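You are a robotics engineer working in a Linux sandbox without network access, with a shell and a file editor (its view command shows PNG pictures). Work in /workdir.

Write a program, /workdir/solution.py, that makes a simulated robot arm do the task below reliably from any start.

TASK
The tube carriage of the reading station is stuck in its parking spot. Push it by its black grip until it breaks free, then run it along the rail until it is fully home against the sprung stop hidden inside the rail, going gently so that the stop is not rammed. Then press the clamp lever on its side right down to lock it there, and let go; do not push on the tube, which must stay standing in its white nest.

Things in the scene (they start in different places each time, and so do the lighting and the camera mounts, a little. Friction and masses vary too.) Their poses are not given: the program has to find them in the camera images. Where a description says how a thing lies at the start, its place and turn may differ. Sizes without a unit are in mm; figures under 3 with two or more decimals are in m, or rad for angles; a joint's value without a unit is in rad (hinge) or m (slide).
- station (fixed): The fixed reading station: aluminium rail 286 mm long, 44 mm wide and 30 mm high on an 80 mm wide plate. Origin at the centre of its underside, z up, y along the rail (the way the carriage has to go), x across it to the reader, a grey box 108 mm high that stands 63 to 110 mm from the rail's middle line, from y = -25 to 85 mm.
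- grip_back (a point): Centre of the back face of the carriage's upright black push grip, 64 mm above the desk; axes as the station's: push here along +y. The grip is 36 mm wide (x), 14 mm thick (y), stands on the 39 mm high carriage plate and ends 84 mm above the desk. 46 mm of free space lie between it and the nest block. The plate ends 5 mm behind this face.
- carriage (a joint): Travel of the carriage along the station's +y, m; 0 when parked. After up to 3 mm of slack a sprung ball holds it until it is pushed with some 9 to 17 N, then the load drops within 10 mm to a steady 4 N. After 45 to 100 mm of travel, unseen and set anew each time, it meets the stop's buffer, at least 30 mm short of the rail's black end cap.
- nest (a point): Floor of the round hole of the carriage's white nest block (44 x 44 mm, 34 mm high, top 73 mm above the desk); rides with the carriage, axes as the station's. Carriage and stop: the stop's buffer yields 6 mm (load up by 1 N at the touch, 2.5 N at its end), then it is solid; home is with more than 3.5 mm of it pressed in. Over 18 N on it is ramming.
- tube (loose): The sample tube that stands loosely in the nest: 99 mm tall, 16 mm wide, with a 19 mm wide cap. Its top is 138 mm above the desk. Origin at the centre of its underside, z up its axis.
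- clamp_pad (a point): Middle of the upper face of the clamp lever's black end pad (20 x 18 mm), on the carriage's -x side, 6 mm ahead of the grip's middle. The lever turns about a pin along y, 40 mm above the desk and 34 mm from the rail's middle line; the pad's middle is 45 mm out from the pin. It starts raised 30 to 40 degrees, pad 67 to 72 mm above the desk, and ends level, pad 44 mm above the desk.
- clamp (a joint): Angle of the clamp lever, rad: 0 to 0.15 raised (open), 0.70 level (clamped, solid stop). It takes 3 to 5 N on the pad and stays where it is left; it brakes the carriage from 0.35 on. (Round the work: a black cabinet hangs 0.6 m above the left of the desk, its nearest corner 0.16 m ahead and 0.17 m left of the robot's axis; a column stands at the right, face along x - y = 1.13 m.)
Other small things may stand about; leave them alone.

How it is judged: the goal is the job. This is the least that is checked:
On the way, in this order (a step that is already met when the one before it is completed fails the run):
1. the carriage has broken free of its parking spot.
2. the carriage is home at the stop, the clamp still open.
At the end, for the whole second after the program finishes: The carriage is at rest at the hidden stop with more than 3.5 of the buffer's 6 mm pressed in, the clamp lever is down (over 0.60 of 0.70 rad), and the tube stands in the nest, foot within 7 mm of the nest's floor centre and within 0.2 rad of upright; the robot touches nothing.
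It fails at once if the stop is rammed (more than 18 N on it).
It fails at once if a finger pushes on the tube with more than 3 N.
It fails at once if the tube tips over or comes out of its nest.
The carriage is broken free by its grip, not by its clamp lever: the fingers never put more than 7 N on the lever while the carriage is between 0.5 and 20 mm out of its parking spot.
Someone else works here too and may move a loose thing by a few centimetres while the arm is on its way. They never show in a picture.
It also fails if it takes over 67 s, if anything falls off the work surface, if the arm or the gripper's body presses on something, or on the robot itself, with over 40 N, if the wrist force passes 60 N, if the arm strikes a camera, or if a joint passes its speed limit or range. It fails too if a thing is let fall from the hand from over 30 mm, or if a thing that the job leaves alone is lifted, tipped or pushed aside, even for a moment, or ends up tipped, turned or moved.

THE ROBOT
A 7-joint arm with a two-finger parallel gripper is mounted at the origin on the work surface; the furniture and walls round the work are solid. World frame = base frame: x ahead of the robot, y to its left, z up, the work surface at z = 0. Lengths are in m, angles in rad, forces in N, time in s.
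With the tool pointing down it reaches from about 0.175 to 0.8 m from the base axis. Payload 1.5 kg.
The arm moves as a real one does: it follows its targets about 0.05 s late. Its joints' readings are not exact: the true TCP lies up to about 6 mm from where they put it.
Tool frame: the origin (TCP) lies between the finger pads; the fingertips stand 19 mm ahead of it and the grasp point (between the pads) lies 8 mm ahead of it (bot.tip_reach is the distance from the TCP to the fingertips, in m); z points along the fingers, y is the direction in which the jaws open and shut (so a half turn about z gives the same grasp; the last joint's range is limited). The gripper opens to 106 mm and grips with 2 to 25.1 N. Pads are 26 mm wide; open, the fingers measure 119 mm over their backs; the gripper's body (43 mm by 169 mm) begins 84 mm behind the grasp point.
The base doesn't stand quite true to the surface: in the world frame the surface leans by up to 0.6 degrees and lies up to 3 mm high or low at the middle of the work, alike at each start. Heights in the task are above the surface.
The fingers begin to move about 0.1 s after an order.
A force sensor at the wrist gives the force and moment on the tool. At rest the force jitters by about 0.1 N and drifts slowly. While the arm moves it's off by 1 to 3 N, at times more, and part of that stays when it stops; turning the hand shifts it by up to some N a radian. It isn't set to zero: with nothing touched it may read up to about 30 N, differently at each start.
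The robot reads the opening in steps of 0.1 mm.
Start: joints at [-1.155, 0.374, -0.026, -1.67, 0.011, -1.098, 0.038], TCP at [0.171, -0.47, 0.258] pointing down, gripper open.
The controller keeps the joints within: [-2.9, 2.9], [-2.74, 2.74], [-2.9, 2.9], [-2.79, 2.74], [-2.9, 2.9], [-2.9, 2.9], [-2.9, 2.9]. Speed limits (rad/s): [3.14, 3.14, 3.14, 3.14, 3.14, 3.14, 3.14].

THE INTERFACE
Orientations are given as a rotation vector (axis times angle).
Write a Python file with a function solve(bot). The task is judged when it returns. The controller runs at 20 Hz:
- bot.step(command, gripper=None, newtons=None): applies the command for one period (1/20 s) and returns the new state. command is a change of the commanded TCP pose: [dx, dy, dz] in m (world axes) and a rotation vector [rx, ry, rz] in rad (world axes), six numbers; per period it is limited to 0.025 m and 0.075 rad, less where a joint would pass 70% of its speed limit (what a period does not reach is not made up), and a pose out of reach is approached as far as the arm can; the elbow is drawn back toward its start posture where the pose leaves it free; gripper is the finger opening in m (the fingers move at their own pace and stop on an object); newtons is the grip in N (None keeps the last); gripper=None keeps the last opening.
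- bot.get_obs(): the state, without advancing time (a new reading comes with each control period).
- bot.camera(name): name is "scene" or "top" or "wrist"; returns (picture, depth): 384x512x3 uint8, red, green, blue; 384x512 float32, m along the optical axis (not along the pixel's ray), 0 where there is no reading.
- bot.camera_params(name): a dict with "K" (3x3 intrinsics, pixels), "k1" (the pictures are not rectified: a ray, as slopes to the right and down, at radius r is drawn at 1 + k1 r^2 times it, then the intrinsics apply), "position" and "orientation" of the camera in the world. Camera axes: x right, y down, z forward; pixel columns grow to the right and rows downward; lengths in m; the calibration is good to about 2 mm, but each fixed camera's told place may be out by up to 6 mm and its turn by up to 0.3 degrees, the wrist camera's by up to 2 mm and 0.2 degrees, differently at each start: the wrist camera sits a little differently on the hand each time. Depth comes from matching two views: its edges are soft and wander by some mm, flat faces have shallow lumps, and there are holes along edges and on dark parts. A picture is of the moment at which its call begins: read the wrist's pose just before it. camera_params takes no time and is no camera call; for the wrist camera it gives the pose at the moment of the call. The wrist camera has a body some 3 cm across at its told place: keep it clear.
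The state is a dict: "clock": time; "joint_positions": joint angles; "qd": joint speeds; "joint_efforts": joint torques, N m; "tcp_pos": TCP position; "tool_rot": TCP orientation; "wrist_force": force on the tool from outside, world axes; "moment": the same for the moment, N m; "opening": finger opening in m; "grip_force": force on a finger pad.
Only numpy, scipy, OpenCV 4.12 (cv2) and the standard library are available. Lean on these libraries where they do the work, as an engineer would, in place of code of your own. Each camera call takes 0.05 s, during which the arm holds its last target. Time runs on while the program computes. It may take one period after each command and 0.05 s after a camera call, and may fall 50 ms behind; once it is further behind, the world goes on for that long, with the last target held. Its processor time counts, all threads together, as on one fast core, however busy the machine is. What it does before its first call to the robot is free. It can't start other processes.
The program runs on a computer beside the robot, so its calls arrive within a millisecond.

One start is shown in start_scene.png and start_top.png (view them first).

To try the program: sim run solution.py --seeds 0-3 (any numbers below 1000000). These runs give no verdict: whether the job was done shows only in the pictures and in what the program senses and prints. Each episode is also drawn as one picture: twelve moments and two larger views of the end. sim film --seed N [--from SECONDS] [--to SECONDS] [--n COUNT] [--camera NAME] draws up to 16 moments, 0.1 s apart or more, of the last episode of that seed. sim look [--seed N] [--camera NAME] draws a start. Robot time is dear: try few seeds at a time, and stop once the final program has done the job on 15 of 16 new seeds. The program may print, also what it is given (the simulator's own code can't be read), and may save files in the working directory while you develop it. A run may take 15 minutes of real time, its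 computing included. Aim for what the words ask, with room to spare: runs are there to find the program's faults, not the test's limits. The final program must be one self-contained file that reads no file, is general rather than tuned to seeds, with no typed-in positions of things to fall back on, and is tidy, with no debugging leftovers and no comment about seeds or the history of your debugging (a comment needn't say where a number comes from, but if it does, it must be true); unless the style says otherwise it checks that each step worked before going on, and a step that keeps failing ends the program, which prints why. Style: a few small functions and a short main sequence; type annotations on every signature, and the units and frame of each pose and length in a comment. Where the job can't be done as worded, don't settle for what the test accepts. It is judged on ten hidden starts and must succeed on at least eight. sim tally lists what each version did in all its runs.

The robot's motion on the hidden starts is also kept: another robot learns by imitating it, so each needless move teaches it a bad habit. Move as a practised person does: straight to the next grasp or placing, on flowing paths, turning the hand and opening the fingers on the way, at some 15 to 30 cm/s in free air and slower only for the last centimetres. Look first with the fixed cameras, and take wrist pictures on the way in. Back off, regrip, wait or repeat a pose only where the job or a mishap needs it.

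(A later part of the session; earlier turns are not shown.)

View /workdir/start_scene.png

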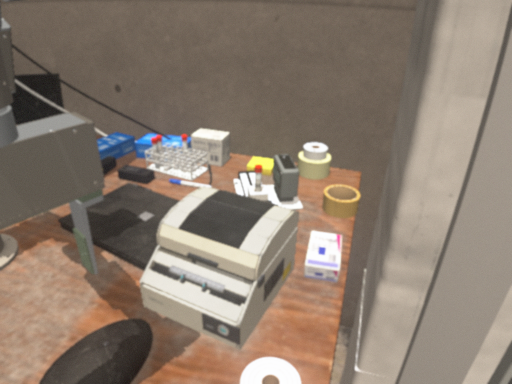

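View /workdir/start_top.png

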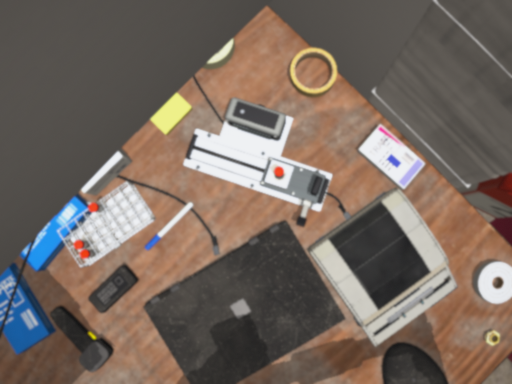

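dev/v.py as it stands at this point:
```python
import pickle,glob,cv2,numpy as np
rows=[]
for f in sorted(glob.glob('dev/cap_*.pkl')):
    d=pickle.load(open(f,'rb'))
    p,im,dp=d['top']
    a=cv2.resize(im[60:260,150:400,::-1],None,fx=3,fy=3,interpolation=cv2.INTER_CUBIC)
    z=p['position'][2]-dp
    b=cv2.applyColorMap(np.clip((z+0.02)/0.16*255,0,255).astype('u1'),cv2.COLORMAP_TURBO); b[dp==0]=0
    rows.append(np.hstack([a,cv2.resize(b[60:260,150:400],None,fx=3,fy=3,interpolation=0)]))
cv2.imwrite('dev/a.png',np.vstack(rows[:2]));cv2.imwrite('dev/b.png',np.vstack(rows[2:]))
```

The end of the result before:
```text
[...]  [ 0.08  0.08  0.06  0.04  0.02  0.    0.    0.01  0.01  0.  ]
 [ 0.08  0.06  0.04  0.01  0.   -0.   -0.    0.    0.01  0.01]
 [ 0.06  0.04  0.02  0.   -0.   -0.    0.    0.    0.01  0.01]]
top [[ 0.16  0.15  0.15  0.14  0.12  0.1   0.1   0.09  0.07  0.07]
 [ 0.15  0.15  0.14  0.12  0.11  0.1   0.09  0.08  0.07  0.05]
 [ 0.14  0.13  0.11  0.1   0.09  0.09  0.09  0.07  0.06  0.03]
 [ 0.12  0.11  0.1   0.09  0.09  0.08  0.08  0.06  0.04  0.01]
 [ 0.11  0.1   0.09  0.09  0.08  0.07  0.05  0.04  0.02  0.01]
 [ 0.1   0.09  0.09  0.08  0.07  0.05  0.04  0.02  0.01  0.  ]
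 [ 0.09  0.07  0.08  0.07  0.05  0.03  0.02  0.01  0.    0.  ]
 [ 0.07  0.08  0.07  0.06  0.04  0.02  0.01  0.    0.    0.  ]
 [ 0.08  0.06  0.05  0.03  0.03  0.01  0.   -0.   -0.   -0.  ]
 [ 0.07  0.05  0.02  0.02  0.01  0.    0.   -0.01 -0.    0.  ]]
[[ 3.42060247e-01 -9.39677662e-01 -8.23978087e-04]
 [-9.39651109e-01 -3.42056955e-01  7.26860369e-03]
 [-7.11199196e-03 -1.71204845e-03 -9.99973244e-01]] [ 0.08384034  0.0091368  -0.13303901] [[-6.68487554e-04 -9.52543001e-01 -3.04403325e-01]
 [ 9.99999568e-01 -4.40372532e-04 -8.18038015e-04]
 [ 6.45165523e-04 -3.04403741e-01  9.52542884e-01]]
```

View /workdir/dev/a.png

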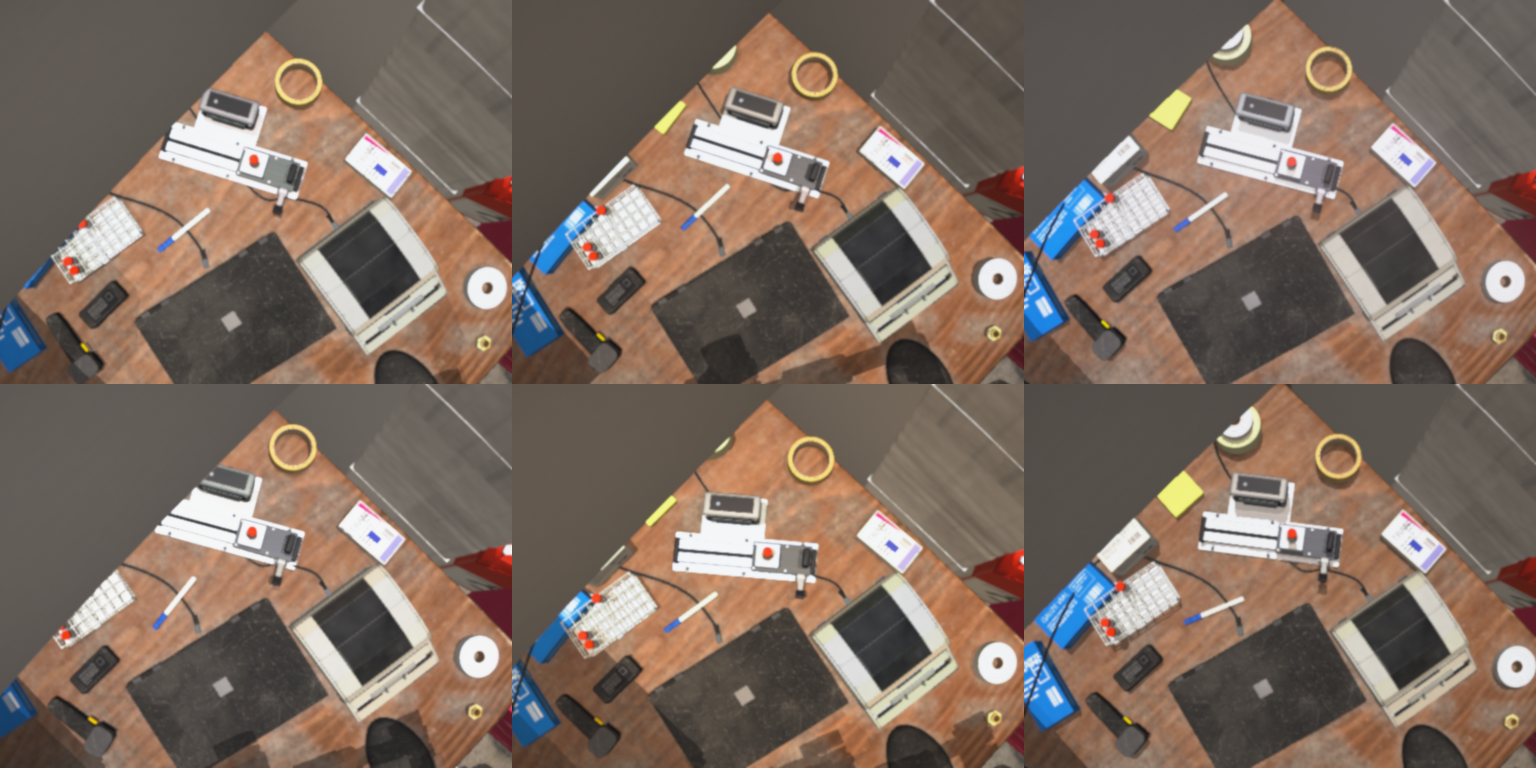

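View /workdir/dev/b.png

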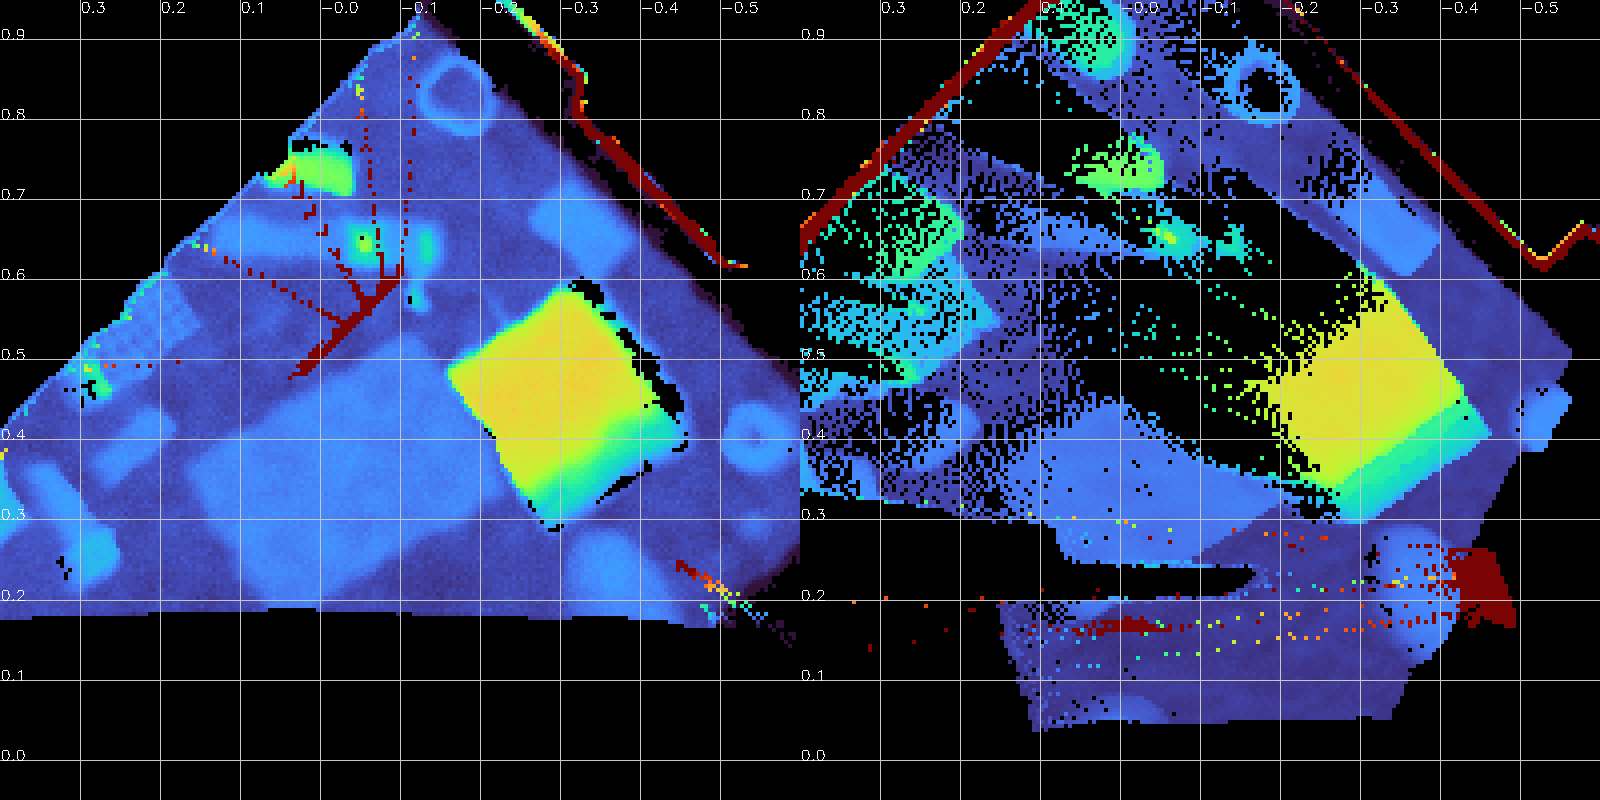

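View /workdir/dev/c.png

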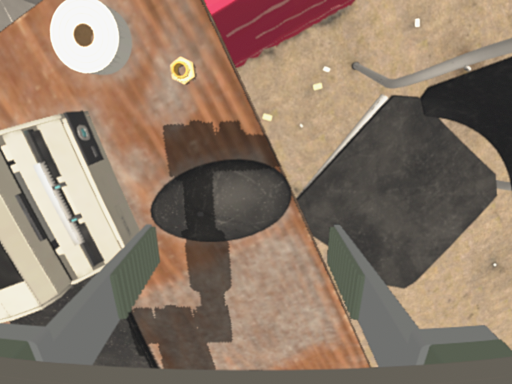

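```bash
cd /workdir; cat > dev/lib.py <<'E'
import cv2, numpy as np
from scipy.spatial.transform import Rotation as Rot
from scipy.optimize import least_squares
from scipy.ndimage import map_coordinates
def project(p,P):
    c=(P-p['position'])@Rot.from_rotvec(p['orientation']).as_matrix()
    s=c[...,:2]/c[...,2:]
    s=s*(1+p['k1']*(s**2).sum(-1,keepdims=True))
    return s*p['K'][0,0]+p['K'][:2,2], c[...,2]
def rays(p,px):
    s=cv2.undistortPoints(np.asarray(px,float).reshape(-1,1,2),p['K'],np.array([p['k1'],0,0,0])).reshape(-1,2)
    return Rot.from_rotvec(p['orientation']).apply(np.c_[s,np.ones(len(s))])
MODEL=np.array([(x,y,z) for xs,ys,z in [((-15,15),(-15,15),73),((-10,0,10),(-75,),78),((-12,12),(-45,),42),((-10,10),(45,70,95,120),30),((-55,),(-30,0,30,60,90),0),((55,),(-75,-45,-15),0),((0,),(-125,),0),((-69,),(-69,),62)] for x in xs for y in ys])/1000
def coarse(p,im,dp):
    r,g,b=im.astype(int).transpose(2,0,1)
    n,_,st,cen=cv2.connectedComponentsWithStats(((r>2*g)&(r>2*b)&(r>90)).astype('u1'))
    res=[]
    yaws=np.radians(np.arange(-180,180,2))
    M=np.einsum('aij,nj->ani',Rot.from_euler('z',yaws[:,None]).as_matrix(),MODEL)
    for s,c in zip(st[1:],cen[1:]):
        if not 20<s[4]<250: continue
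        d=rays(p,c)[0];o=p['position']+d*(0.138-p['position'][2])/d[2];o[2]=0
        px,z=project(p,M+o)
        e=map_coordinates(dp,[px[...,1],px[...,0]],order=0)-z
        e-=np.clip(np.median(e,1,keepdims=True),-.03,.03)
        cost=np.minimum(abs(e),.025).mean(1)
        res.append((cost.min(),o,yaws[cost.argmin()]))
    return sorted(res,key=lambda r:r[0])
if __name__=='__main__':
    import pickle,glob
    for f in sorted(glob.glob('dev/cap_*.pkl')):
        d=pickle.load(open(f,'rb'));print([(round(c,4),o.round(3),np.degrees(y).round()) for c,o,y in coarse(*d['top'])])
E
python3 dev/lib.py
(sed '/^if __name__/,$d' dev/lib.py; cat <<'E'
import pickle,time
from scipy.interpolate import BPoly
def solve(bot):
    D={'top':(bot.camera_params('top'),)+tuple(bot.camera('top')),'w':[],'log':[]}
    c,o,yaw=coarse(*D['top'])[0]
    S=Rot.from_euler('z',yaw)
    ob=bot.get_obs();p0=ob['tcp_pos'];R0=Rot.from_rotvec(ob['tool_rot'])
    R1=S*Rot.from_matrix([[0,-1,0],[-1,0,0],[0,0,-1]])
    goal=o+S.apply([0,-.082-.013-.02,.12])
    top=np.r_[goal[:2],p0[2]]
    B=BPoly(np.array([p0,top,top,top,goal])[:,None],[0,1])
    u=np.linspace(0,1,300);P=B(u);s=np.r_[0,np.cumsum(np.linalg.norm(np.diff(P,axis=0),axis=1))]
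    N=70;cmd=p0.copy();Rc=R0
    for k in range(1,N+15):
        t=min(k/N,1);f=t*t*(3-2*t)
        p=np.array([np.interp(f*s[-1],s,P[:,i]) for i in range(3)])
        R=Rot.from_rotvec((R1*R0.inv()).as_rotvec()*min(1,f/.7))*R0
        ob=bot.step(np.r_[p-cmd,(R*Rc.inv()).as_rotvec()],gripper=0 if k>N else None);cmd=p;Rc=R
        D['log'].append((cmd,ob))
        if k in (40,46,52,58,N,N+14): D['w'].append((bot.camera_params('wrist'),)+tuple(bot.camera('wrist'))+(ob,))
        if k%3==0: print(k,round(ob['clock'],2),cmd.round(4),(ob['tcp_pos']-cmd).round(4),ob['wrist_force'].round(1),round(ob['opening'],3))
    print(o,yaw,(Rot.from_rotvec(ob['tool_rot'])*R1.inv()).as_rotvec(),ob['joint_positions'])
    pickle.dump(D,open('/workdir/dev/w_%d.pkl'%int(time.time()*1000),'wb'))
E
) > dev/cap2.py
```

```text
[(np.float64(0.0036), array([ 0.643, -0.06 ,  0.   ]), np.float64(-6.0)), (np.float64(0.0145), array([0.478, 0.262, 0.   ]), np.float64(-144.0)), (np.float64(0.0182), array([0.555, 0.238, 0.   ]), np.float64(48.0))]
[(np.float64(0.0039), array([ 0.649, -0.114,  0.   ]), np.float64(-12.0)), (np.float64(0.0144), array([0.49 , 0.258, 0.   ]), np.float64(-146.0)), (np.float64(0.0162), array([0.473, 0.245, 0.   ]), np.float64(62.0)), (np.float64(0.0172), array([ 0.272, -0.564,  0.   ]), np.float64(28.0)), (np.float64(0.019), array([0.56 , 0.229, 0.   ]), np.float64(42.0))]
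[(np.float64(0.0033), array([ 0.641, -0.137,  0.   ]), np.float64(-20.0)), (np.float64(0.0135), array([0.496, 0.264, 0.   ]), np.float64(-132.0)), (np.float64(0.0156), array([0.479, 0.252, 0.   ]), np.float64(124.0)), (np.float64(0.0168), array([0.565, 0.237, 0.   ]), np.float64(-126.0)), (np.float64(0.0179), array([ 0.273, -0.556,  0.   ]), np.float64(6.0))]
[(np.float64(0.0049), array([ 0.64 , -0.115,  0.   ]), np.float64(-16.0)), (np.float64(0.015), array([0.496, 0.264, 0.   ]), np.float64(-144.0)), (np.float64(0.0164), array([0.479, 0.252, 0.   ]), np.float64(112.0)), (np.float64(0.0188), array([ 0.27 , -0.549,  0.   ]), np.float64(-80.0))]
```

```bash
cd /workdir; python3 - <<'E'
s=open('dev/cap2.py').read()
s=s.replace("R1=S*Rot.from_matrix([[0,-1,0],[-1,0,0],[0,0,-1]])","R1=Rot.from_euler('z',np.radians(36))*Rot.from_euler('x',np.pi)")
s=s.replace("-.082-.013-.02,.12]","-.082-.014-.012,.135]").replace("(40,46,52,58,N,N+14)","(40,48,54,60,N,N+14)")
s=s.replace("[p0,top,top,top,goal]","[p0,top,top,top,top,goal]")
open('dev/cap2.py','w').write(s)
E
sim run dev/cap2.py --seeds 2; sim run dev/cap2.py --seeds 7 | tail -3
cat > dev/v3.py <<'E'
import pickle,glob,cv2,numpy as np
f=sorted(glob.glob('dev/w_*.pkl'))
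for k,n in enumerate('ab'):
    D=pickle.load(open(f[k],'rb'))
    ims=[w[1][...,::-1] for w in D['w']]
    cv2.imwrite(f'dev/{n}.png',np.vstack([np.hstack(ims[:3]),np.hstack(ims[3:])]))
E
python3 dev/v3.py
```

View /workdir/dev/a.png

View /workdir/dev/b.png

```text
seed 2: ran (5.85 s)
  peaks (forces smoothed over 0.04 s; joint_speed as a share of its limit): {'wrist_N': 4.23, 'joint_speed': 0.2}
  printed:
    3 0.2 [ 0.1747 -0.4678  0.2538] [-0.0027 -0.0014  0.0003] [ -1.1  -3.  -13.1] 0.106
    6 0.35 [ 0.1828 -0.4635  0.2538] [-0.0037 -0.0028  0.0027] [ -1.3  -3.6 -13. ] 0.106
    9 0.5 [ 0.1959 -0.4566  0.2538] [-0.0051 -0.0031  0.0034] [ -0.3  -3.6 -12.8] 0.106
    12 0.65 [ 0.2132 -0.4475  0.2538] [-0.0062 -0.0035  0.0037] [ -1.5  -1.7 -12.4] 0.106
    15 0.8 [ 0.2345 -0.4363  0.2538] [-0.0073 -0.004   0.0038] [ -0.7  -3.  -10.7] 0.106
    18 0.95 [ 0.259  -0.4234  0.2538] [-0.0082 -0.0044  0.0038] [ -0.5  -2.8 -12.4] 0.106
    21 1.1 [ 0.2864 -0.409   0.2538] [-0.0089 -0.0049  0.0038] [  0.1  -2.8 -11.9] 0.106
    24 1.25 [ 0.3161 -0.3933  0.2538] [-0.0103 -0.0042  0.0036] [ -0.6  -2.8 -13.8] 0.106
    27 1.4 [ 0.3477 -0.3767  0.2538] [-0.0108 -0.0046  0.0039] [  1.1  -3.9 -14.9] 0.106
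    30 1.55 [ 0.3806 -0.3594  0.2538] [-0.0112 -0.0048  0.0038] [  0.1  -0.8 -14.1] 0.106
    33 1.7 [ 0.4143 -0.3416  0.2538] [-0.0115 -0.0049  0.0038] [  0.   -2.3 -13.9] 0.106
    36 1.85 [ 0.4484 -0.3237  0.2538] [-0.0116 -0.0049  0.0036] [ -0.3  -1.  -13.5] 0.106
    39 2.0 [ 0.4823 -0.3059  0.2538] [-0.0116 -0.0049  0.0034] [ -3.1   0.5 -13.1] 0.106
    42 2.2 [ 0.5155 -0.2884  0.2537] [-0.0153 -0.0073  0.0039] [ -4.4  -1.  -13. ] 0.106
    45 2.35 [ 0.5476 -0.2715  0.2534] [-0.0108 -0.0037  0.003 ] [ -0.6   1.3 -12.4] 0.106
    48 2.5 [ 0.578  -0.2555  0.2523] [-0.011  -0.0053  0.0033] [ -1.5  -1.5 -12.7] 0.106
    51 2.7 [ 0.6039 -0.2418  0.243 ] [-0.009  -0.0089  0.0107] [ -1.2  -3.4 -11.2] 0.106
    54 2.85 [ 0.6073 -0.2401  0.2146] [0.0004 0.0034 0.011 ] [ -1.9   1.  -13.3] 0.106
    57 3.05 [ 0.6074 -0.24    0.1893] [ 0.0007 -0.0021  0.0142] [ -0.6  -2.5 -11.2] 0.106
    60 3.2 [ 0.6074 -0.24    0.1682] [-0.0013 -0.0014  0.0098] [ -2.1  -1.6 -12.2] 0.106
    63 3.4 [ 0.6074 -0.24    0.1518] [ 0.0008 -0.0017  0.0107] [ -0.7  -1.3 -11.4] 0.106
    66 3.55 [ 0.6074 -0.24    0.1406] [-0.0013 -0.0005  0.0057] [ -1.   -0.7 -12.8] 0.106
    69 3.7 [ 0.6074 -0.24    0.1354] [-0.001  -0.0005  0.0044] [ -1.4  -1.4 -12.6] 0.106
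    72 3.9 [ 0.6074 -0.24    0.135 ] [-0.0016 -0.0003  0.0035] [ -1.8  -0.7 -12.1] 0.106
    75 4.05 [ 0.6074 -0.24    0.135 ] [-0.0014 -0.0003  0.0035] [ -1.1  -1.1 -12.6] 0.082
    78 4.2 [ 0.6074 -0.24    0.135 ] [-0.0012 -0.0005  0.0036] [ -1.5  -0.9 -12.3] 0.049
    81 4.35 [ 0.6074 -0.24    0.135 ] [-0.001  -0.0005  0.0037] [ -1.4  -0.9 -12.4] 0.015
    84 4.5 [ 0.6074 -0.24    0.135 ] [-0.001  -0.0005  0.0036] [ -1.3  -0.7 -12.2] 0.001
    [ 0.64077567 -0.13728984  0.        ] -0.3141592653589793 [ 0.00301743 -0.00685627 -0.00023723] [-0.47718976  0.73418012  0.23006337 -1.38624807 -0.17282707 -1.03533879
     -0.84513901]
seed 2 drawn, picture: /workdir/pics/film_5_2.png
1 run
     -0.77173808]
seed 7 drawn, picture: /workdir/pics/film_6_7.png
1 run
```

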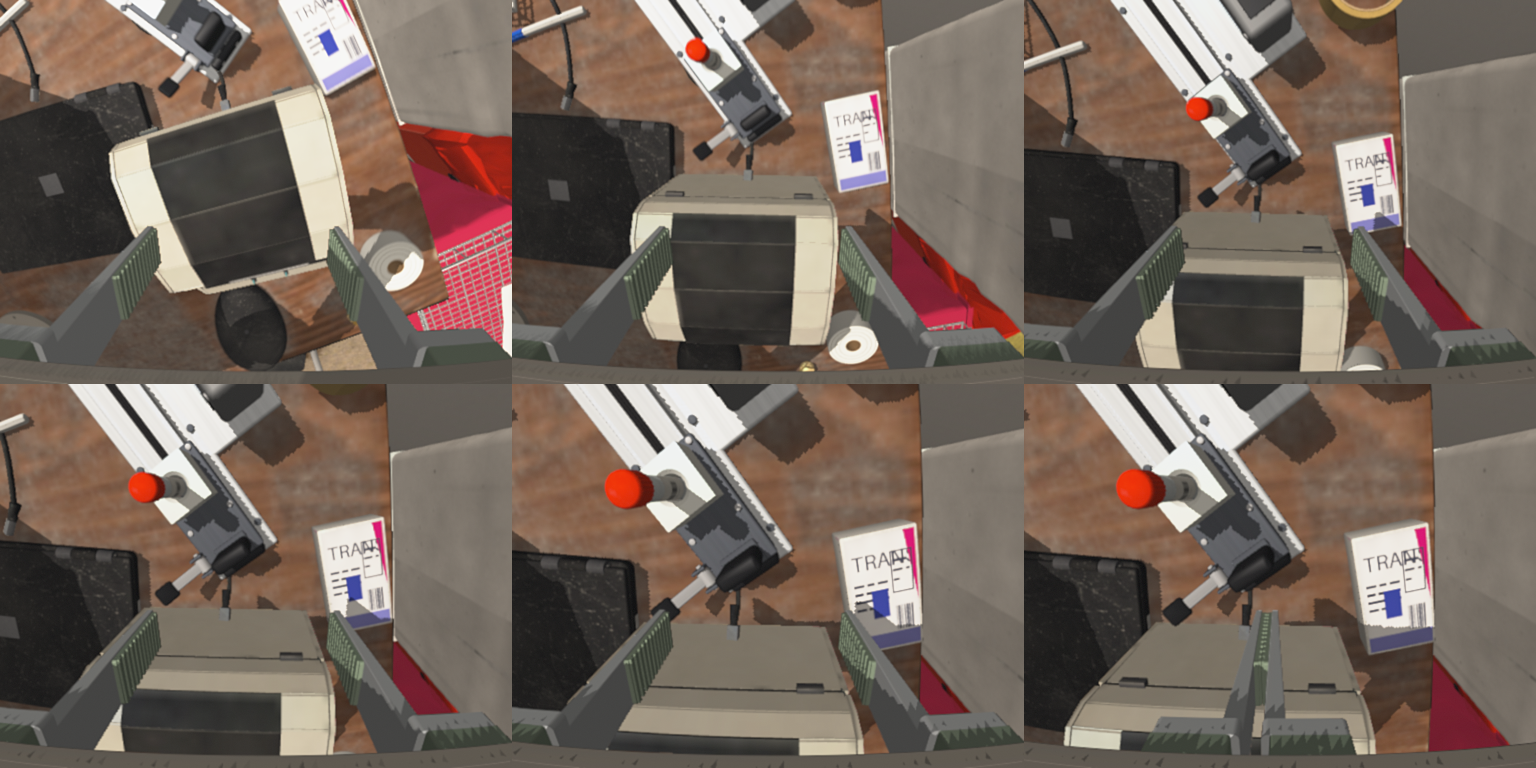

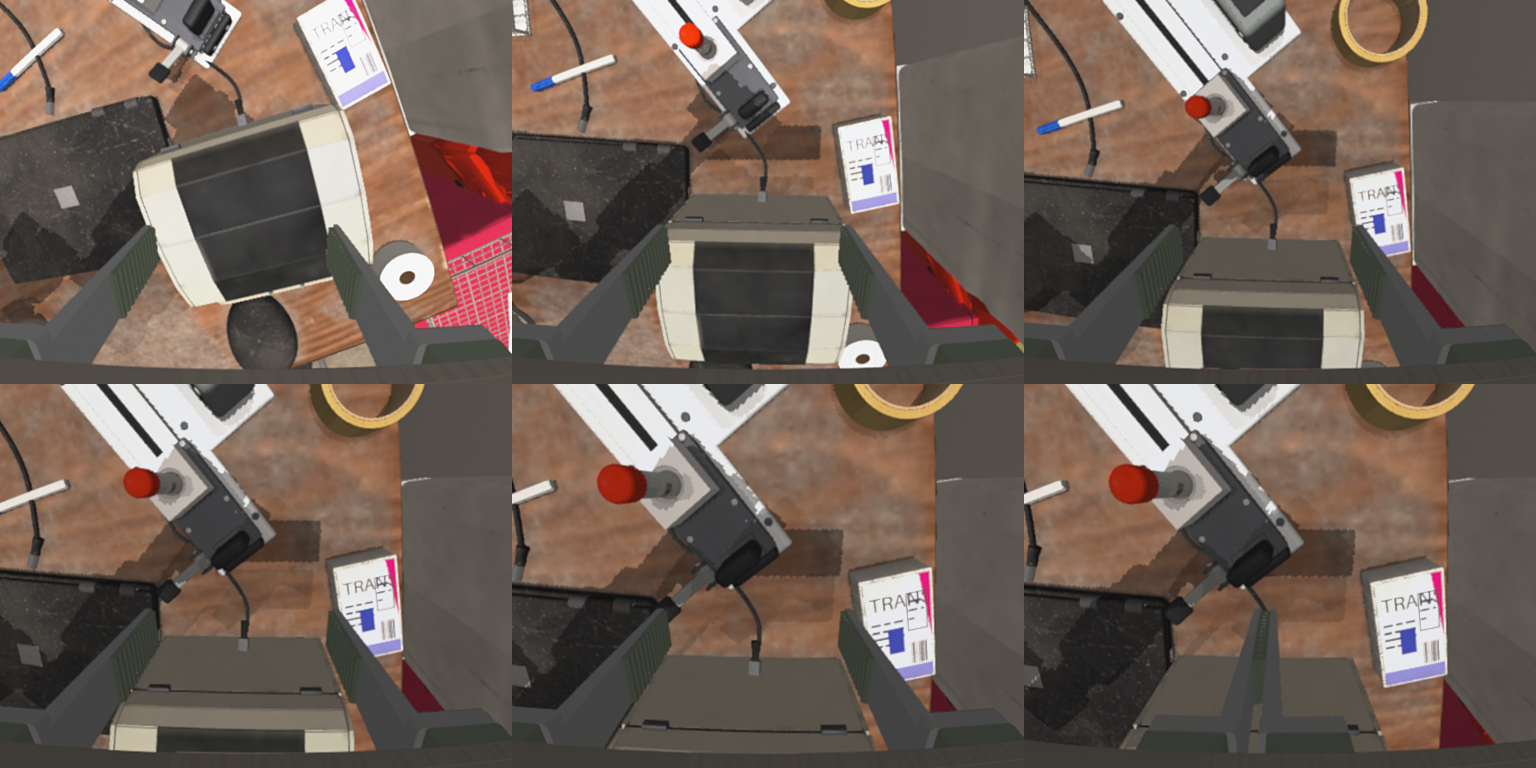

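```bash
cd /workdir; cat > dev/v4.py <<'E'
import pickle,glob,sys
sys.path.insert(0,'dev')
from lib import *
rows=[]
for f in sorted(glob.glob('dev/w_*.pkl')):
    D=pickle.load(open(f,'rb'))
    c,o,yaw=coarse(*D['top'])[0];S=Rot.from_euler('z',yaw)
    p,im,dp,ob=D['w'][3]
    yy,xx=np.mgrid[.11:-.13:-.0005,-.1:.06:.0005]
    row=[]
    for z in (.030,.039,.073):
        P=o+S.apply(np.c_[xx.ravel(),yy.ravel(),np.full(xx.size,z)])
        px,_=project(p,P);px=px.reshape(*xx.shape,2).astype('f4')
        row.append(cv2.remap(np.uint8(255*(im[...,::-1]/255)**.6),px,None,cv2.INTER_CUBIC))
    v,u=np.nonzero(dp>0);P=p['position']+rays(p,np.c_[u,v])*dp[v,u][:,None]
    Q=S.inv().apply(P-o)
    H=np.full((160,107),-1.);i=((.11-Q[:,1])/.0015).astype(int);j=((Q[:,0]+.1)/.0015).astype(int);k=(i>=0)&(i<160)&(j>=0)&(j<107)
    np.maximum.at(H,(i[k],j[k]),Q[k,2])
    b=cv2.applyColorMap(np.clip(H/0.1*255,0,255).astype('u1'),cv2.COLORMAP_TURBO);b[H==-1]=0
    row.append(cv2.resize(b,xx.shape[::-1],interpolation=0))
    for r in row:
        for x in range(0,320,40): cv2.line(r,(x,0),(x,8),(0,255,0))
        for y in range(20,480,40): cv2.line(r,(0,y),(8,y),(0,255,0))
        cv2.drawMarker(r,(200,220),(0,255,0),0,10)
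    rows.append(np.hstack(row))
    for nm,(x0,x1,y0,y1) in dict(nest=(8,16,-16,16),plate=(-15,15,-55,-35),rail=(-15,15,50,100),desk=(-90,-55,-20,60),grip=(-10,10,-78,-72),pad=(-74,-64,-74,-64)).items():
        k=(Q[:,0]*1e3>x0)&(Q[:,0]*1e3<x1)&(Q[:,1]*1e3>y0)&(Q[:,1]*1e3<y1);print(nm,k.sum(),np.percentile(Q[k,2]*1e3,[10,50,90]).round(1) if k.any() else 0)
    # printer profile
    n=np.array([np.cos(np.radians(36)),np.sin(np.radians(36))])
    for nm,(p,im,dp) in (('wrist',D['w'][2][:3]),('top',D['top'])):
        v,u=np.nonzero(dp>0);P=p['position']+rays(p,np.c_[u,v])*dp[v,u][:,None]
        a=(P[:,:2]-[.535,-.235])@n;b=(P[:,:2]-[.535,-.235])@[n[1],-n[0]]
        print(nm,[(z,round(np.percentile(a[k],97)*1e3)) for z in np.arange(.11,.2,.01).round(2) if (k:=(abs(b)<.035)&(abs(a)<.04)&(abs(P[:,2]-z)<.005)).any()])
cv2.imwrite('dev/a.png',np.vstack(rows))
E
python3 dev/v4.py | sed 's/np.float64//g'
```

View /workdir/dev/a.png

View /workdir/pics/film_5_2.png

```text
nest 483 [ 72.2  75.4 133.6]
plate 625 [39.9 40.9 41.9]
rail 1762 [30.4 31.4 32.5]
desk 2007 [-0.6  0.4  1.5]
grip 250 [46.7 72.9 85.8]
pad 215 [ 0.9 64.  70.4]
wrist [((0.11), -2), ((0.12), -1), ((0.13), -2), ((0.14), -5), ((0.15), -7), ((0.16), -23), ((0.17), 14), ((0.18), 23), ((0.19), 32)]
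top [((0.11), 3), ((0.12), 3), ((0.13), 2), ((0.14), 1), ((0.15), 0), ((0.16), -3), ((0.17), -12), ((0.18), -33)]
nest 775 [ 73.2  89.9 141.1]
plate 624 [42. 43. 44.]
rail 1725 [32.3 33.3 34.3]
desk 2080 [1.6 2.6 3.6]
grip 340 [ 86.9 266.  269. ]
pad 195 [  4.   70.4 136.5]
wrist [((0.11), 1), ((0.12), 1), ((0.13), 1), ((0.14), -2), ((0.15), -5), ((0.16), -17), ((0.18), -37), ((0.19), -27)]
top [((0.11), -1), ((0.12), -3), ((0.13), -4), ((0.14), -6), ((0.15), -9), ((0.16), -16), ((0.17), -21)]
```

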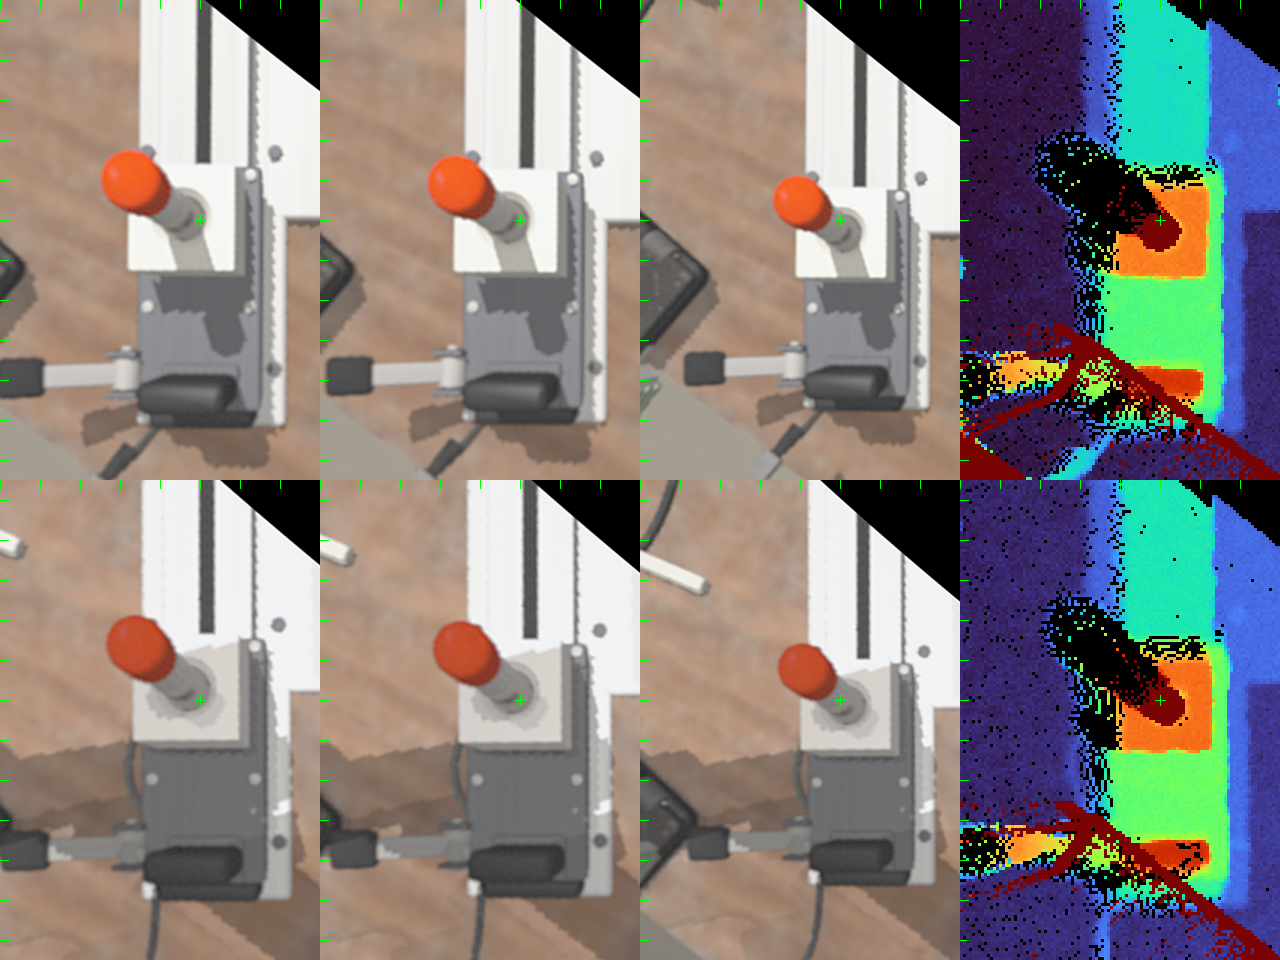

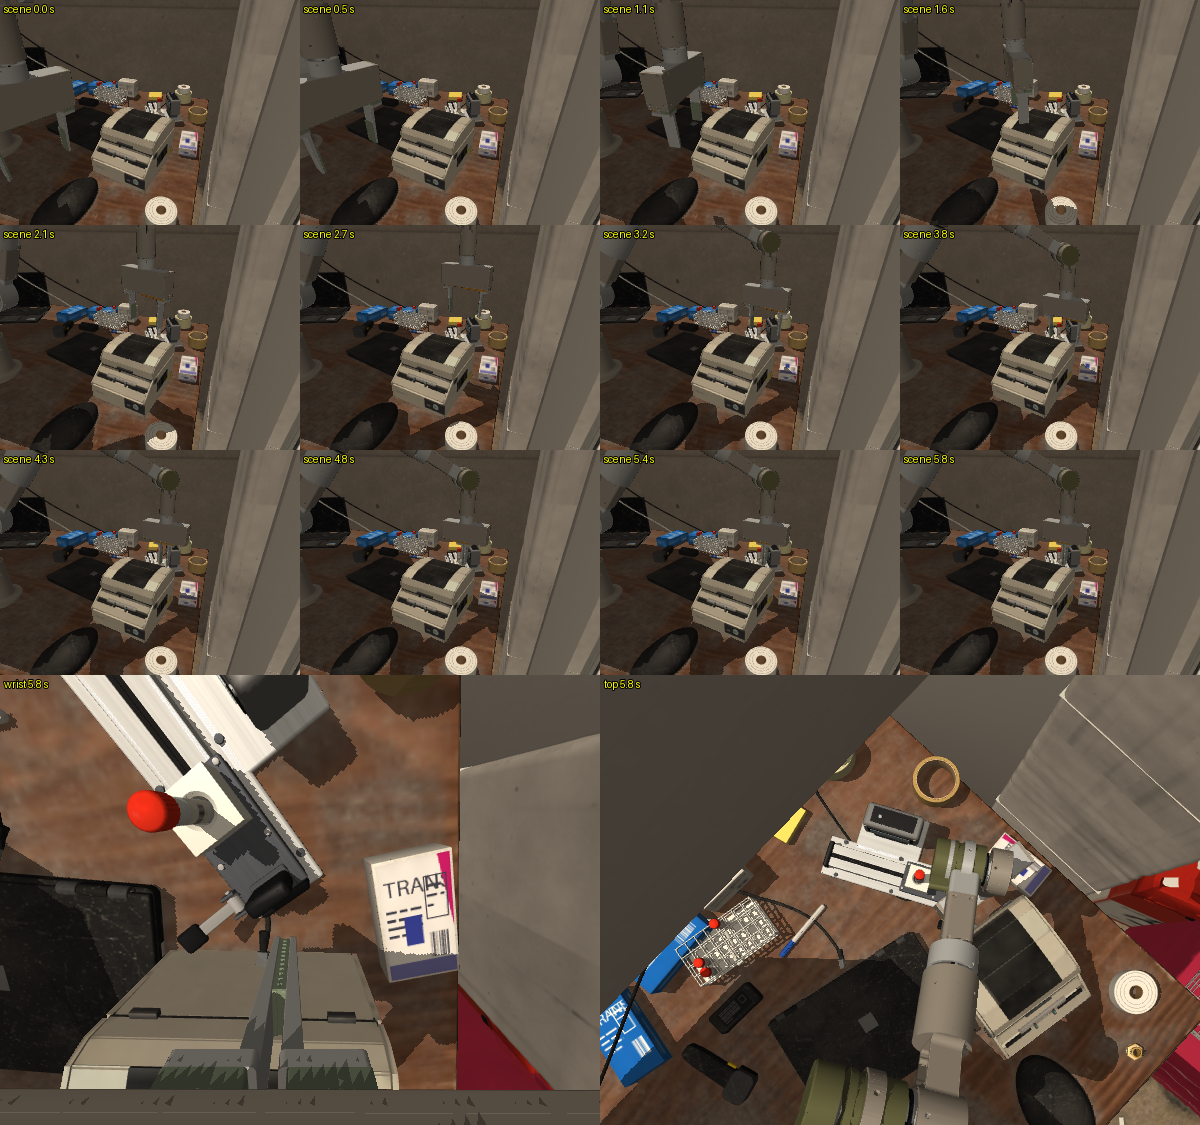

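```bash
cd /workdir; cat > solution.py <<'E'
"""Push the tube carriage home by its grip with the shut fingers, then press its clamp lever down.

Units are m, rad, N and s. Frames: "world" is the robot's base frame. "Carriage" has the station's
axes (y along the rail, x toward the reader, z up) and its origin on the desk under the nest's centre.
"""
from dataclasses import dataclass, replace
from typing import Any, Iterator

import cv2
import numpy as np
from scipy.interpolate import BPoly
from scipy.ndimage import map_coordinates
from scipy.spatial.transform import Rotation

PERIOD = 0.05                       # s, control period
UP = np.array([0.0, 0.0, 1.0])      # z axis, world and carriage frames

# The work: m, carriage frame.
RAIL_TOP, NEST_TOP, TUBE_TOP, NEST_WIDTH = 0.030, 0.073, 0.138, 0.044
GRIP_BACK = -0.082                  # y of the grip's back face
PIN = np.array([-0.034, -0.069, 0.040])     # the lever's pin, abreast of the pad's middle
PAD_OUT, PAD_RISE = 0.045, 0.004    # the pad's upper face: along the lever and square to it
PAD_LEVEL = PIN[2] + PAD_RISE       # z of that face when clamped
FREE_TRAVEL, MAX_TRAVEL = 0.040, 0.115      # the solid stop lies between these travels
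RELIEF = np.array([(x, y, z) for xs, ys, z in [     # sample points on the surfaces seen from above
    ((-15, 15), (-15, 15), 73),                     # nest (this table in mm)
    ((-10, 0, 10), (-75,), 78),                     # grip
    ((-12, 12), (-45,), 42),                        # carriage plate
    ((-69,), (-69,), 62),                           # raised lever
    ((-10, 10), (45, 70, 95, 120), 30),             # rail
    ((-55,), (-30, 0, 30, 60, 90), 0), ((55,), (-75, -45, -15), 0), ((0,), (-125,), 0),  # desk
] for x in xs for y in ys]) / 1000

# The hand: m.
TIP_CORNERS = np.array([(x, y, 0) for x in (-0.013, 0.013) for y in (-0.0065, 0.0065)])  # shut, tool frame
PUSH_HEIGHT = 0.060                 # fingertips above the desk while pushing
LOOK_HEIGHT = 0.160                 # fingertips above the desk for the wrist picture
STANDOFF = 0.008                    # gap to the grip at the end of the descent

# Speeds, m/s, and acceleration, m/s^2.
AIR_SPEED, NEAR_SPEED, RUN_SPEED, FEEL_SPEED, ACCEL = 0.28, 0.14, 0.05, 0.02, 0.6

# Forces, N.
BREAK_LIMIT = 28.0                  # more than the sprung ball can hold
STOP_FORCE = 5.5                    # above the running load: more than the buffer alone gives
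CLAMP_FORCE = 10.0                  # twice what the lever takes to turn


class Failure(Exception):
    """A step did not work; the message says why."""


@dataclass(frozen=True)
class Carriage:
    """The carriage frame in the world."""
    origin: np.ndarray              # m, world
    axes: np.ndarray                # 3x3, carriage to world

    def world(self, points: Any) -> np.ndarray:
        """Carriage-frame points to world points, m."""
        return self.origin + np.asarray(points) @ self.axes.T

    def local(self, points: np.ndarray) -> np.ndarray:
        """World points to carriage-frame points, m."""
        return (points - self.origin) @ self.axes


class View:
    """One colour and depth picture with its camera's calibration."""

    def __init__(self, bot: Any, name: str) -> None:
        params = bot.camera_params(name)
        self.picture, self.depth = bot.camera(name)
        self.K, self.k1 = params["K"], params["k1"]
        self.position = params["position"]                                  # m, world
        self.axes = Rotation.from_rotvec(params["orientation"]).as_matrix()  # camera to world

    def project(self, points: np.ndarray) -> tuple[np.ndarray, np.ndarray]:
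        """Pixels (column, row) and depths (m) of world points (m)."""
        seen = (points - self.position) @ self.axes
        slopes = seen[..., :2] / seen[..., 2:]
        slopes *= 1 + self.k1 * (slopes ** 2).sum(-1, keepdims=True)
        return slopes * self.K.diagonal()[:2] + self.K[:2, 2], seen[..., 2]

    def rays(self, pixels: np.ndarray) -> np.ndarray:
        """World directions, of unit depth, through pixels (column, row)."""
        slopes = cv2.undistortPoints(pixels.astype(float).reshape(-1, 1, 2), self.K,
                                     np.array([self.k1, 0, 0, 0])).reshape(-1, 2)
        return np.c_[slopes, np.ones(len(slopes))] @ self.axes.T

    def cloud(self, centre: np.ndarray, radius: float) -> tuple[np.ndarray, np.ndarray]:
        """World points (m) and their colours, seen within about radius (m) of centre (m, world)."""
        pixel, depth = self.project(centre)
        mask = np.zeros(self.depth.shape, np.uint8)
        cv2.circle(mask, (int(pixel[0]), int(pixel[1])), int(self.K[0, 0] * radius / depth), 1, -1)
        rows, cols = np.nonzero((mask > 0) & (self.depth > 0))
        if len(rows) == 0:
            raise Failure("the camera gives no depth where the carriage should be")
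        points = self.position + self.rays(np.c_[cols, rows]) * self.depth[rows, cols, None]
        return points, self.picture[rows, cols]


class Arm:
    """Absolute fingertip targets on top of the robot's relative commands; the hand points down."""

    def __init__(self, bot: Any) -> None:
        self.bot, self.obs = bot, bot.get_obs()
        self.target = self.tip                                      # m, world
        self.turn = Rotation.from_rotvec(self.obs["tool_rot"])      # commanded, tool to world
        self.error = np.zeros(3)                                    # m, world: tracking error

    @property
    def tip(self) -> np.ndarray:
        """Measured point between the fingertips, m, world."""
        return self.obs["tcp_pos"] + Rotation.from_rotvec(self.obs["tool_rot"]).apply(UP) * self.bot.tip_reach

    @property
    def force(self) -> np.ndarray:
        """Wrist force, not zeroed, N, world."""
        return self.obs["wrist_force"]

    def step(self, target: np.ndarray, turn: Rotation | None = None, trim: float = 0.0) -> None:
        """Aim at target (m, world) for one period, taking out the share trim of the tracking error."""
        turn = self.turn if turn is None else turn
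        command = np.r_[target - self.target - trim * self.error, (turn * self.turn.inv()).as_rotvec()]
        self.obs = self.bot.step(command, gripper=0.0)
        self.error = self.tip - self.target     # the arm follows one period late
        self.target, self.turn = target, turn


def is_red(colours: np.ndarray) -> np.ndarray:
    """Which RGB colours are those of the tube's cap."""
    red, green, blue = np.moveaxis(colours.astype(int), -1, 0)
    return (red > 70) & (red > 2 * green) & (red > 2 * blue)


def find_carriage(top: View) -> Carriage:
    """Try the station's relief, at every heading, round each red cap in the top picture."""
    _, _, stats, centres = cv2.connectedComponentsWithStats(is_red(top.picture).astype(np.uint8))
    headings = Rotation.from_rotvec(np.radians(np.arange(0, 360, 2))[:, None] * UP).as_matrix()
    reliefs = RELIEF @ headings.transpose(0, 2, 1)
    best, least = None, 0.010       # m, largest mean depth misfit accepted
    for area, centre in zip(stats[1:, cv2.CC_STAT_AREA], centres[1:]):
        if not 15 < area < 250:
            continue
        ray = top.rays(centre)[0]
        origin = top.position + ray * (TUBE_TOP - top.position[2]) / ray[2] - TUBE_TOP * UP
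        pixels, depths = top.project(origin + reliefs)
        misfit = map_coordinates(top.depth, [pixels[..., 1], pixels[..., 0]], order=0) - depths
        misfit -= np.clip(np.median(misfit, axis=1, keepdims=True), -0.03, 0.03)
        costs = np.minimum(abs(misfit), 0.025).mean(axis=1)
        if costs.min() < least:
            best, least = Carriage(origin, headings[costs.argmin()]), costs.min()
    if best is None:
        raise Failure("the station is not to be seen in the top picture")
    return best


def refine_carriage(wrist: View, rough: Carriage) -> Carriage:
    """Take the heading from the rail's dark groove and the place from the nest's top face."""
    points, colours = wrist.cloud(rough.world([0, 0.035, 0.05]), 0.085)
    x, y, z = rough.local(points).T
    rail = (abs(x) < 0.018) & (y > 0.04) & (abs(z - RAIL_TOP) < 0.012)
    grey = colours.mean(axis=1)
    groove = rail & (grey < 0.5 * np.percentile(grey[rail], 75)) if rail.any() else rail
    if groove.sum() < 60 or np.ptp(y[groove]) < 0.03:
        raise Failure("the rail's groove is not to be seen in the wrist picture")
    dx, dy = cv2.fitLine(np.c_[x, y][groove].astype(np.float32) * 1000, cv2.DIST_HUBER, 0, 0.01, 0.001)[:2, 0]
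    aligned = Carriage(rough.origin + UP * (np.median(z[rail]) - RAIL_TOP),
                       rough.axes @ Rotation.from_rotvec(-np.arctan(dx / dy) * UP).as_matrix())
    return centre_on_nest(points, aligned)


def centre_on_nest(points: np.ndarray, near: Carriage) -> Carriage:
    """Shift the frame near onto the nest's top face among the world points (m)."""
    local = near.local(points)
    face = local[(abs(local[:, :2]).max(axis=1) < 0.04) & (abs(local[:, 2] - NEST_TOP) < 0.004)]
    if len(face) < 200:
        raise Failure("the nest is not to be seen in the wrist picture")
    low, high = np.percentile(face[:, :2], [2, 98], axis=0)
    if abs(high - low - NEST_WIDTH).max() > 0.008:
        raise Failure("what the wrist camera sees has not the nest's size")
    return replace(near, origin=near.world([*(low + high) / 2, np.median(face[:, 2]) - NEST_TOP]))


def choose_turn(top: View, carriage: Carriage) -> Rotation:
    """Hand orientation (tool to world): broadside to the nearest tall thing behind the grip, camera away."""
    spot = carriage.world([0, GRIP_BACK - 0.02, 0])     # m, world: where the hand comes down
    points, _ = top.cloud(spot, 0.25)
    tall = (points[:, 2] > 0.12) & (points[:, 2] < 0.25) & (carriage.local(points)[:, 1] < -0.04)
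    away = (spot - points[tall])[:, :2]
    if len(away) < 50:
        facing = carriage.axes[:2, 1]
    else:
        distance = np.linalg.norm(away, axis=1)
        facing = away[distance < np.sort(distance)[20] + 0.015].mean(axis=0)
    return Rotation.from_euler("xz", [np.pi, np.arctan2(facing[1], facing[0])])


def tip_corner(turn: Rotation, carriage: Carriage, direction: Any) -> np.ndarray:
    """Offset of the fingertips' corner that leads in direction; both in the carriage's axes, m."""
    corners = turn.apply(TIP_CORNERS) @ carriage.axes
    return corners[np.argmax(corners @ direction)]


def curve(controls: list[np.ndarray], speed: float, first: float, last: float) -> np.ndarray:
    """One target (m, world) per period along a Bezier curve, from speed first to speed last (m/s)."""
    points = BPoly(np.array(controls)[:, None], [0, 1])(np.linspace(0, 1, 300))
    steps = np.linalg.norm(np.diff(points, axis=0), axis=1)
    along = np.cumsum(steps) - steps / 2
    speeds = np.minimum(speed, np.sqrt(np.minimum(first ** 2 + 2 * ACCEL * along,
                                                  last ** 2 + 2 * ACCEL * (steps.sum() - along))))
    times = np.r_[0, np.cumsum(steps / speeds)]
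    ticks = np.linspace(0, times[-1], max(1, round(times[-1] / PERIOD)) + 1)[1:]
    return np.column_stack([np.interp(ticks, times, axis) for axis in points.T])


def glide(arm: Arm, targets: np.ndarray, turn: Rotation | None = None, trim: float = 0.15) -> None:
    """Follow targets (m, world) through free air, turning the hand on the way; stop at a knock."""
    start, rest = arm.turn, arm.force
    swing = np.zeros(3) if turn is None else (turn * start.inv()).as_rotvec()
    for i, target in enumerate(targets):
        share = min(1.0, (i + 1) / (0.85 * len(targets)))
        arm.step(target, Rotation.from_rotvec(swing * share ** 2 * (3 - 2 * share)) * start, trim)
        if np.linalg.norm(arm.force - rest) > 20:
            raise Failure("the hand met something on its way")


def reach_grip(arm: Arm, rough: Carriage, turn: Rotation) -> Carriage:
    """Swing over the clutter and come down behind the grip, looking on the way; returns the parked frame."""
    contact = np.array([0, GRIP_BACK, PUSH_HEIGHT]) - tip_corner(turn, rough, [0, 1, 0])   # m, carriage
    look = rough.world([contact[0], contact[1] - STANDOFF, LOOK_HEIGHT])                    # m, world
    above = np.r_[look[:2], arm.target[2]]
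    glide(arm, curve([arm.target, above, above, look], AIR_SPEED, 0, NEAR_SPEED), turn)
    carriage = refine_carriage(View(arm.bot, "wrist"), rough)
    behind = carriage.world(contact - [0, STANDOFF + 0.002, 0])
    glide(arm, curve([look, look - 0.03 * UP, behind + 0.04 * UP, behind, behind,
                      carriage.world(contact - [0, STANDOFF - 0.003, 0])], NEAR_SPEED, NEAR_SPEED, FEEL_SPEED))
    return carriage


def push_home(arm: Arm, parked: Carriage) -> Carriage:
    """Break the carriage free and run it up to the solid stop; returns its frame there."""
    ahead = parked.axes[:, 1]
    contact = parked.world(np.array([0, GRIP_BACK, PUSH_HEIGHT]) - tip_corner(arm.turn, parked, [0, 1, 0]))
    rest, running = arm.force, []
    while True:
        travel, load = (arm.tip - contact) @ ahead, (rest - arm.force) @ ahead      # m, N
        if load > BREAK_LIMIT:
            raise Failure(f"the carriage does not give way to {load:.0f} N")
        if travel > MAX_TRAVEL:
            raise Failure("no stop was felt along the rail")
        if travel > FREE_TRAVEL and load > np.median(running[-30:]) + STOP_FORCE:
            return replace(parked, origin=parked.origin + travel * ahead)
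        if travel > 0.02:
            running.append(load)
        arm.step(arm.target + ahead * FEEL_SPEED * PERIOD)


def pad_middle(raised: float) -> np.ndarray:
    """Middle of the pad's upper face (m, carriage frame) with the lever raised (rad) above level."""
    return PIN + Rotation.from_rotvec([0, raised, 0]).apply([-PAD_OUT, 0, PAD_RISE])


def press_clamp(arm: Arm, home: Carriage) -> None:
    """Hop from the grip to the lever and follow its pad down to the solid stop."""
    offset = -tip_corner(arm.turn, home, [-1, 0, 0]) * [1, 0.5, 0] - [0.004, 0, 0]
    over = home.world(pad_middle(np.radians(40)) + offset + 0.010 * UP)
    back = arm.target - 0.012 * home.axes[:, 1]
    glide(arm, curve([arm.target, back, back + 0.045 * UP, over + 0.035 * UP - 0.01 * home.axes[:, 1], over + 0.02 * UP, over], NEAR_SPEED, 0, 0.04), trim=0.0)
    rest = arm.force
    while arm.force[2] - rest[2] < CLAMP_FORCE:
        height = home.local(arm.target)[2]
        if height < PAD_LEVEL - 0.012:
            raise Failure("the lever's stop was not felt")
        height -= PERIOD * np.interp(height - PAD_LEVEL, [0.004, 0.012], [FEEL_SPEED, 0.04])
        pad = pad_middle(np.arcsin(np.clip((height - PAD_LEVEL) / PAD_OUT, 0, np.sin(np.radians(40)))))
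        arm.step(home.world(np.r_[(pad + offset)[:2], height]))


def solve(bot: Any) -> None:
    """Find the carriage, push it home, clamp it and let go."""
    try:
        top = View(bot, "top")
        rough = find_carriage(top)
        arm = Arm(bot)
        parked = reach_grip(arm, rough, choose_turn(top, rough))
        home = push_home(arm, parked)
        press_clamp(arm, home)
        glide(arm, curve([arm.target, arm.target + 0.06 * UP], NEAR_SPEED, 0, 0), trim=0.0)
        View(bot, "wrist")
    except Failure as reason:
        print(f"Stopped: {reason}.")
E
cat > dev/off.py <<'E'
import sys,pickle,glob,time
sys.path.insert(0,'.')
from solution import *
class B:
    def __init__(s,t): s.t=t
    def camera_params(s,n): return s.t[0]
    def camera(s,n): return s.t[1],s.t[2]
hd=lambda c:np.degrees(np.arctan2(c.axes[1,0],c.axes[0,0])).round(2)
for f in sorted(glob.glob('dev/w_*.pkl')+glob.glob('dev/cap_*.pkl')):
    D=pickle.load(open(f,'rb'));top=View(B(D['top']),'');t=time.time();r=find_carriage(top);tn=choose_turn(top,r)
    print(r.origin.round(4),hd(r),tn.as_euler('xyz',degrees=True).round(),time.time()-t)
    for w in D.get('w',[])[1:]:
        t=time.time()
        try: c=refine_carriage(View(B(w),''),r);print('   ',w[3]['tcp_pos'][2].round(3),c.origin.round(4),hd(c),round(time.time()-t,3))
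        except Failure as e: print(e)
E
python3 dev/off.py
```

```text
[ 0.6431 -0.0599 -0.    ] -6.0 [180.   0.  35.] 0.06421446800231934
[ 0.6488 -0.1142 -0.    ] -12.0 [180.   0.  33.] 0.05901646614074707
[ 0.6408 -0.1373 -0.    ] -20.0 [180.   0.  34.] 0.0805809497833252
[ 0.6396 -0.1148 -0.    ] -16.0 [180.   0.  34.] 0.060697317123413086
[ 0.6408 -0.1373 -0.    ] -18.0 [180.   0.  34.] 0.07396745681762695
    0.256 [ 0.6401 -0.1436  0.0015] -17.37 0.027
    0.226 [ 0.6403 -0.1447  0.0017] -18.38 0.035
    0.178 [ 0.6406 -0.1442  0.0018] -18.11 0.037
    0.139 [ 0.6402 -0.1439  0.0019] -17.58 0.037
    0.139 [ 0.6402 -0.1441  0.002 ] -17.44 0.024
[ 0.6584 -0.095   0.    ] -16.0 [180.   0.  38.] 0.04825401306152344
    0.256 [ 0.6602 -0.1004  0.0036] -11.42 0.015
    0.232 [ 0.6616 -0.0993  0.0037] -15.79 0.017
    0.181 [ 0.6614 -0.0996  0.0037] -15.41 0.02
    0.139 [ 0.6618 -0.0994  0.0037] -15.13 0.024
    0.139 [ 0.6619 -0.0992  0.0037] -15.17 0.034
```

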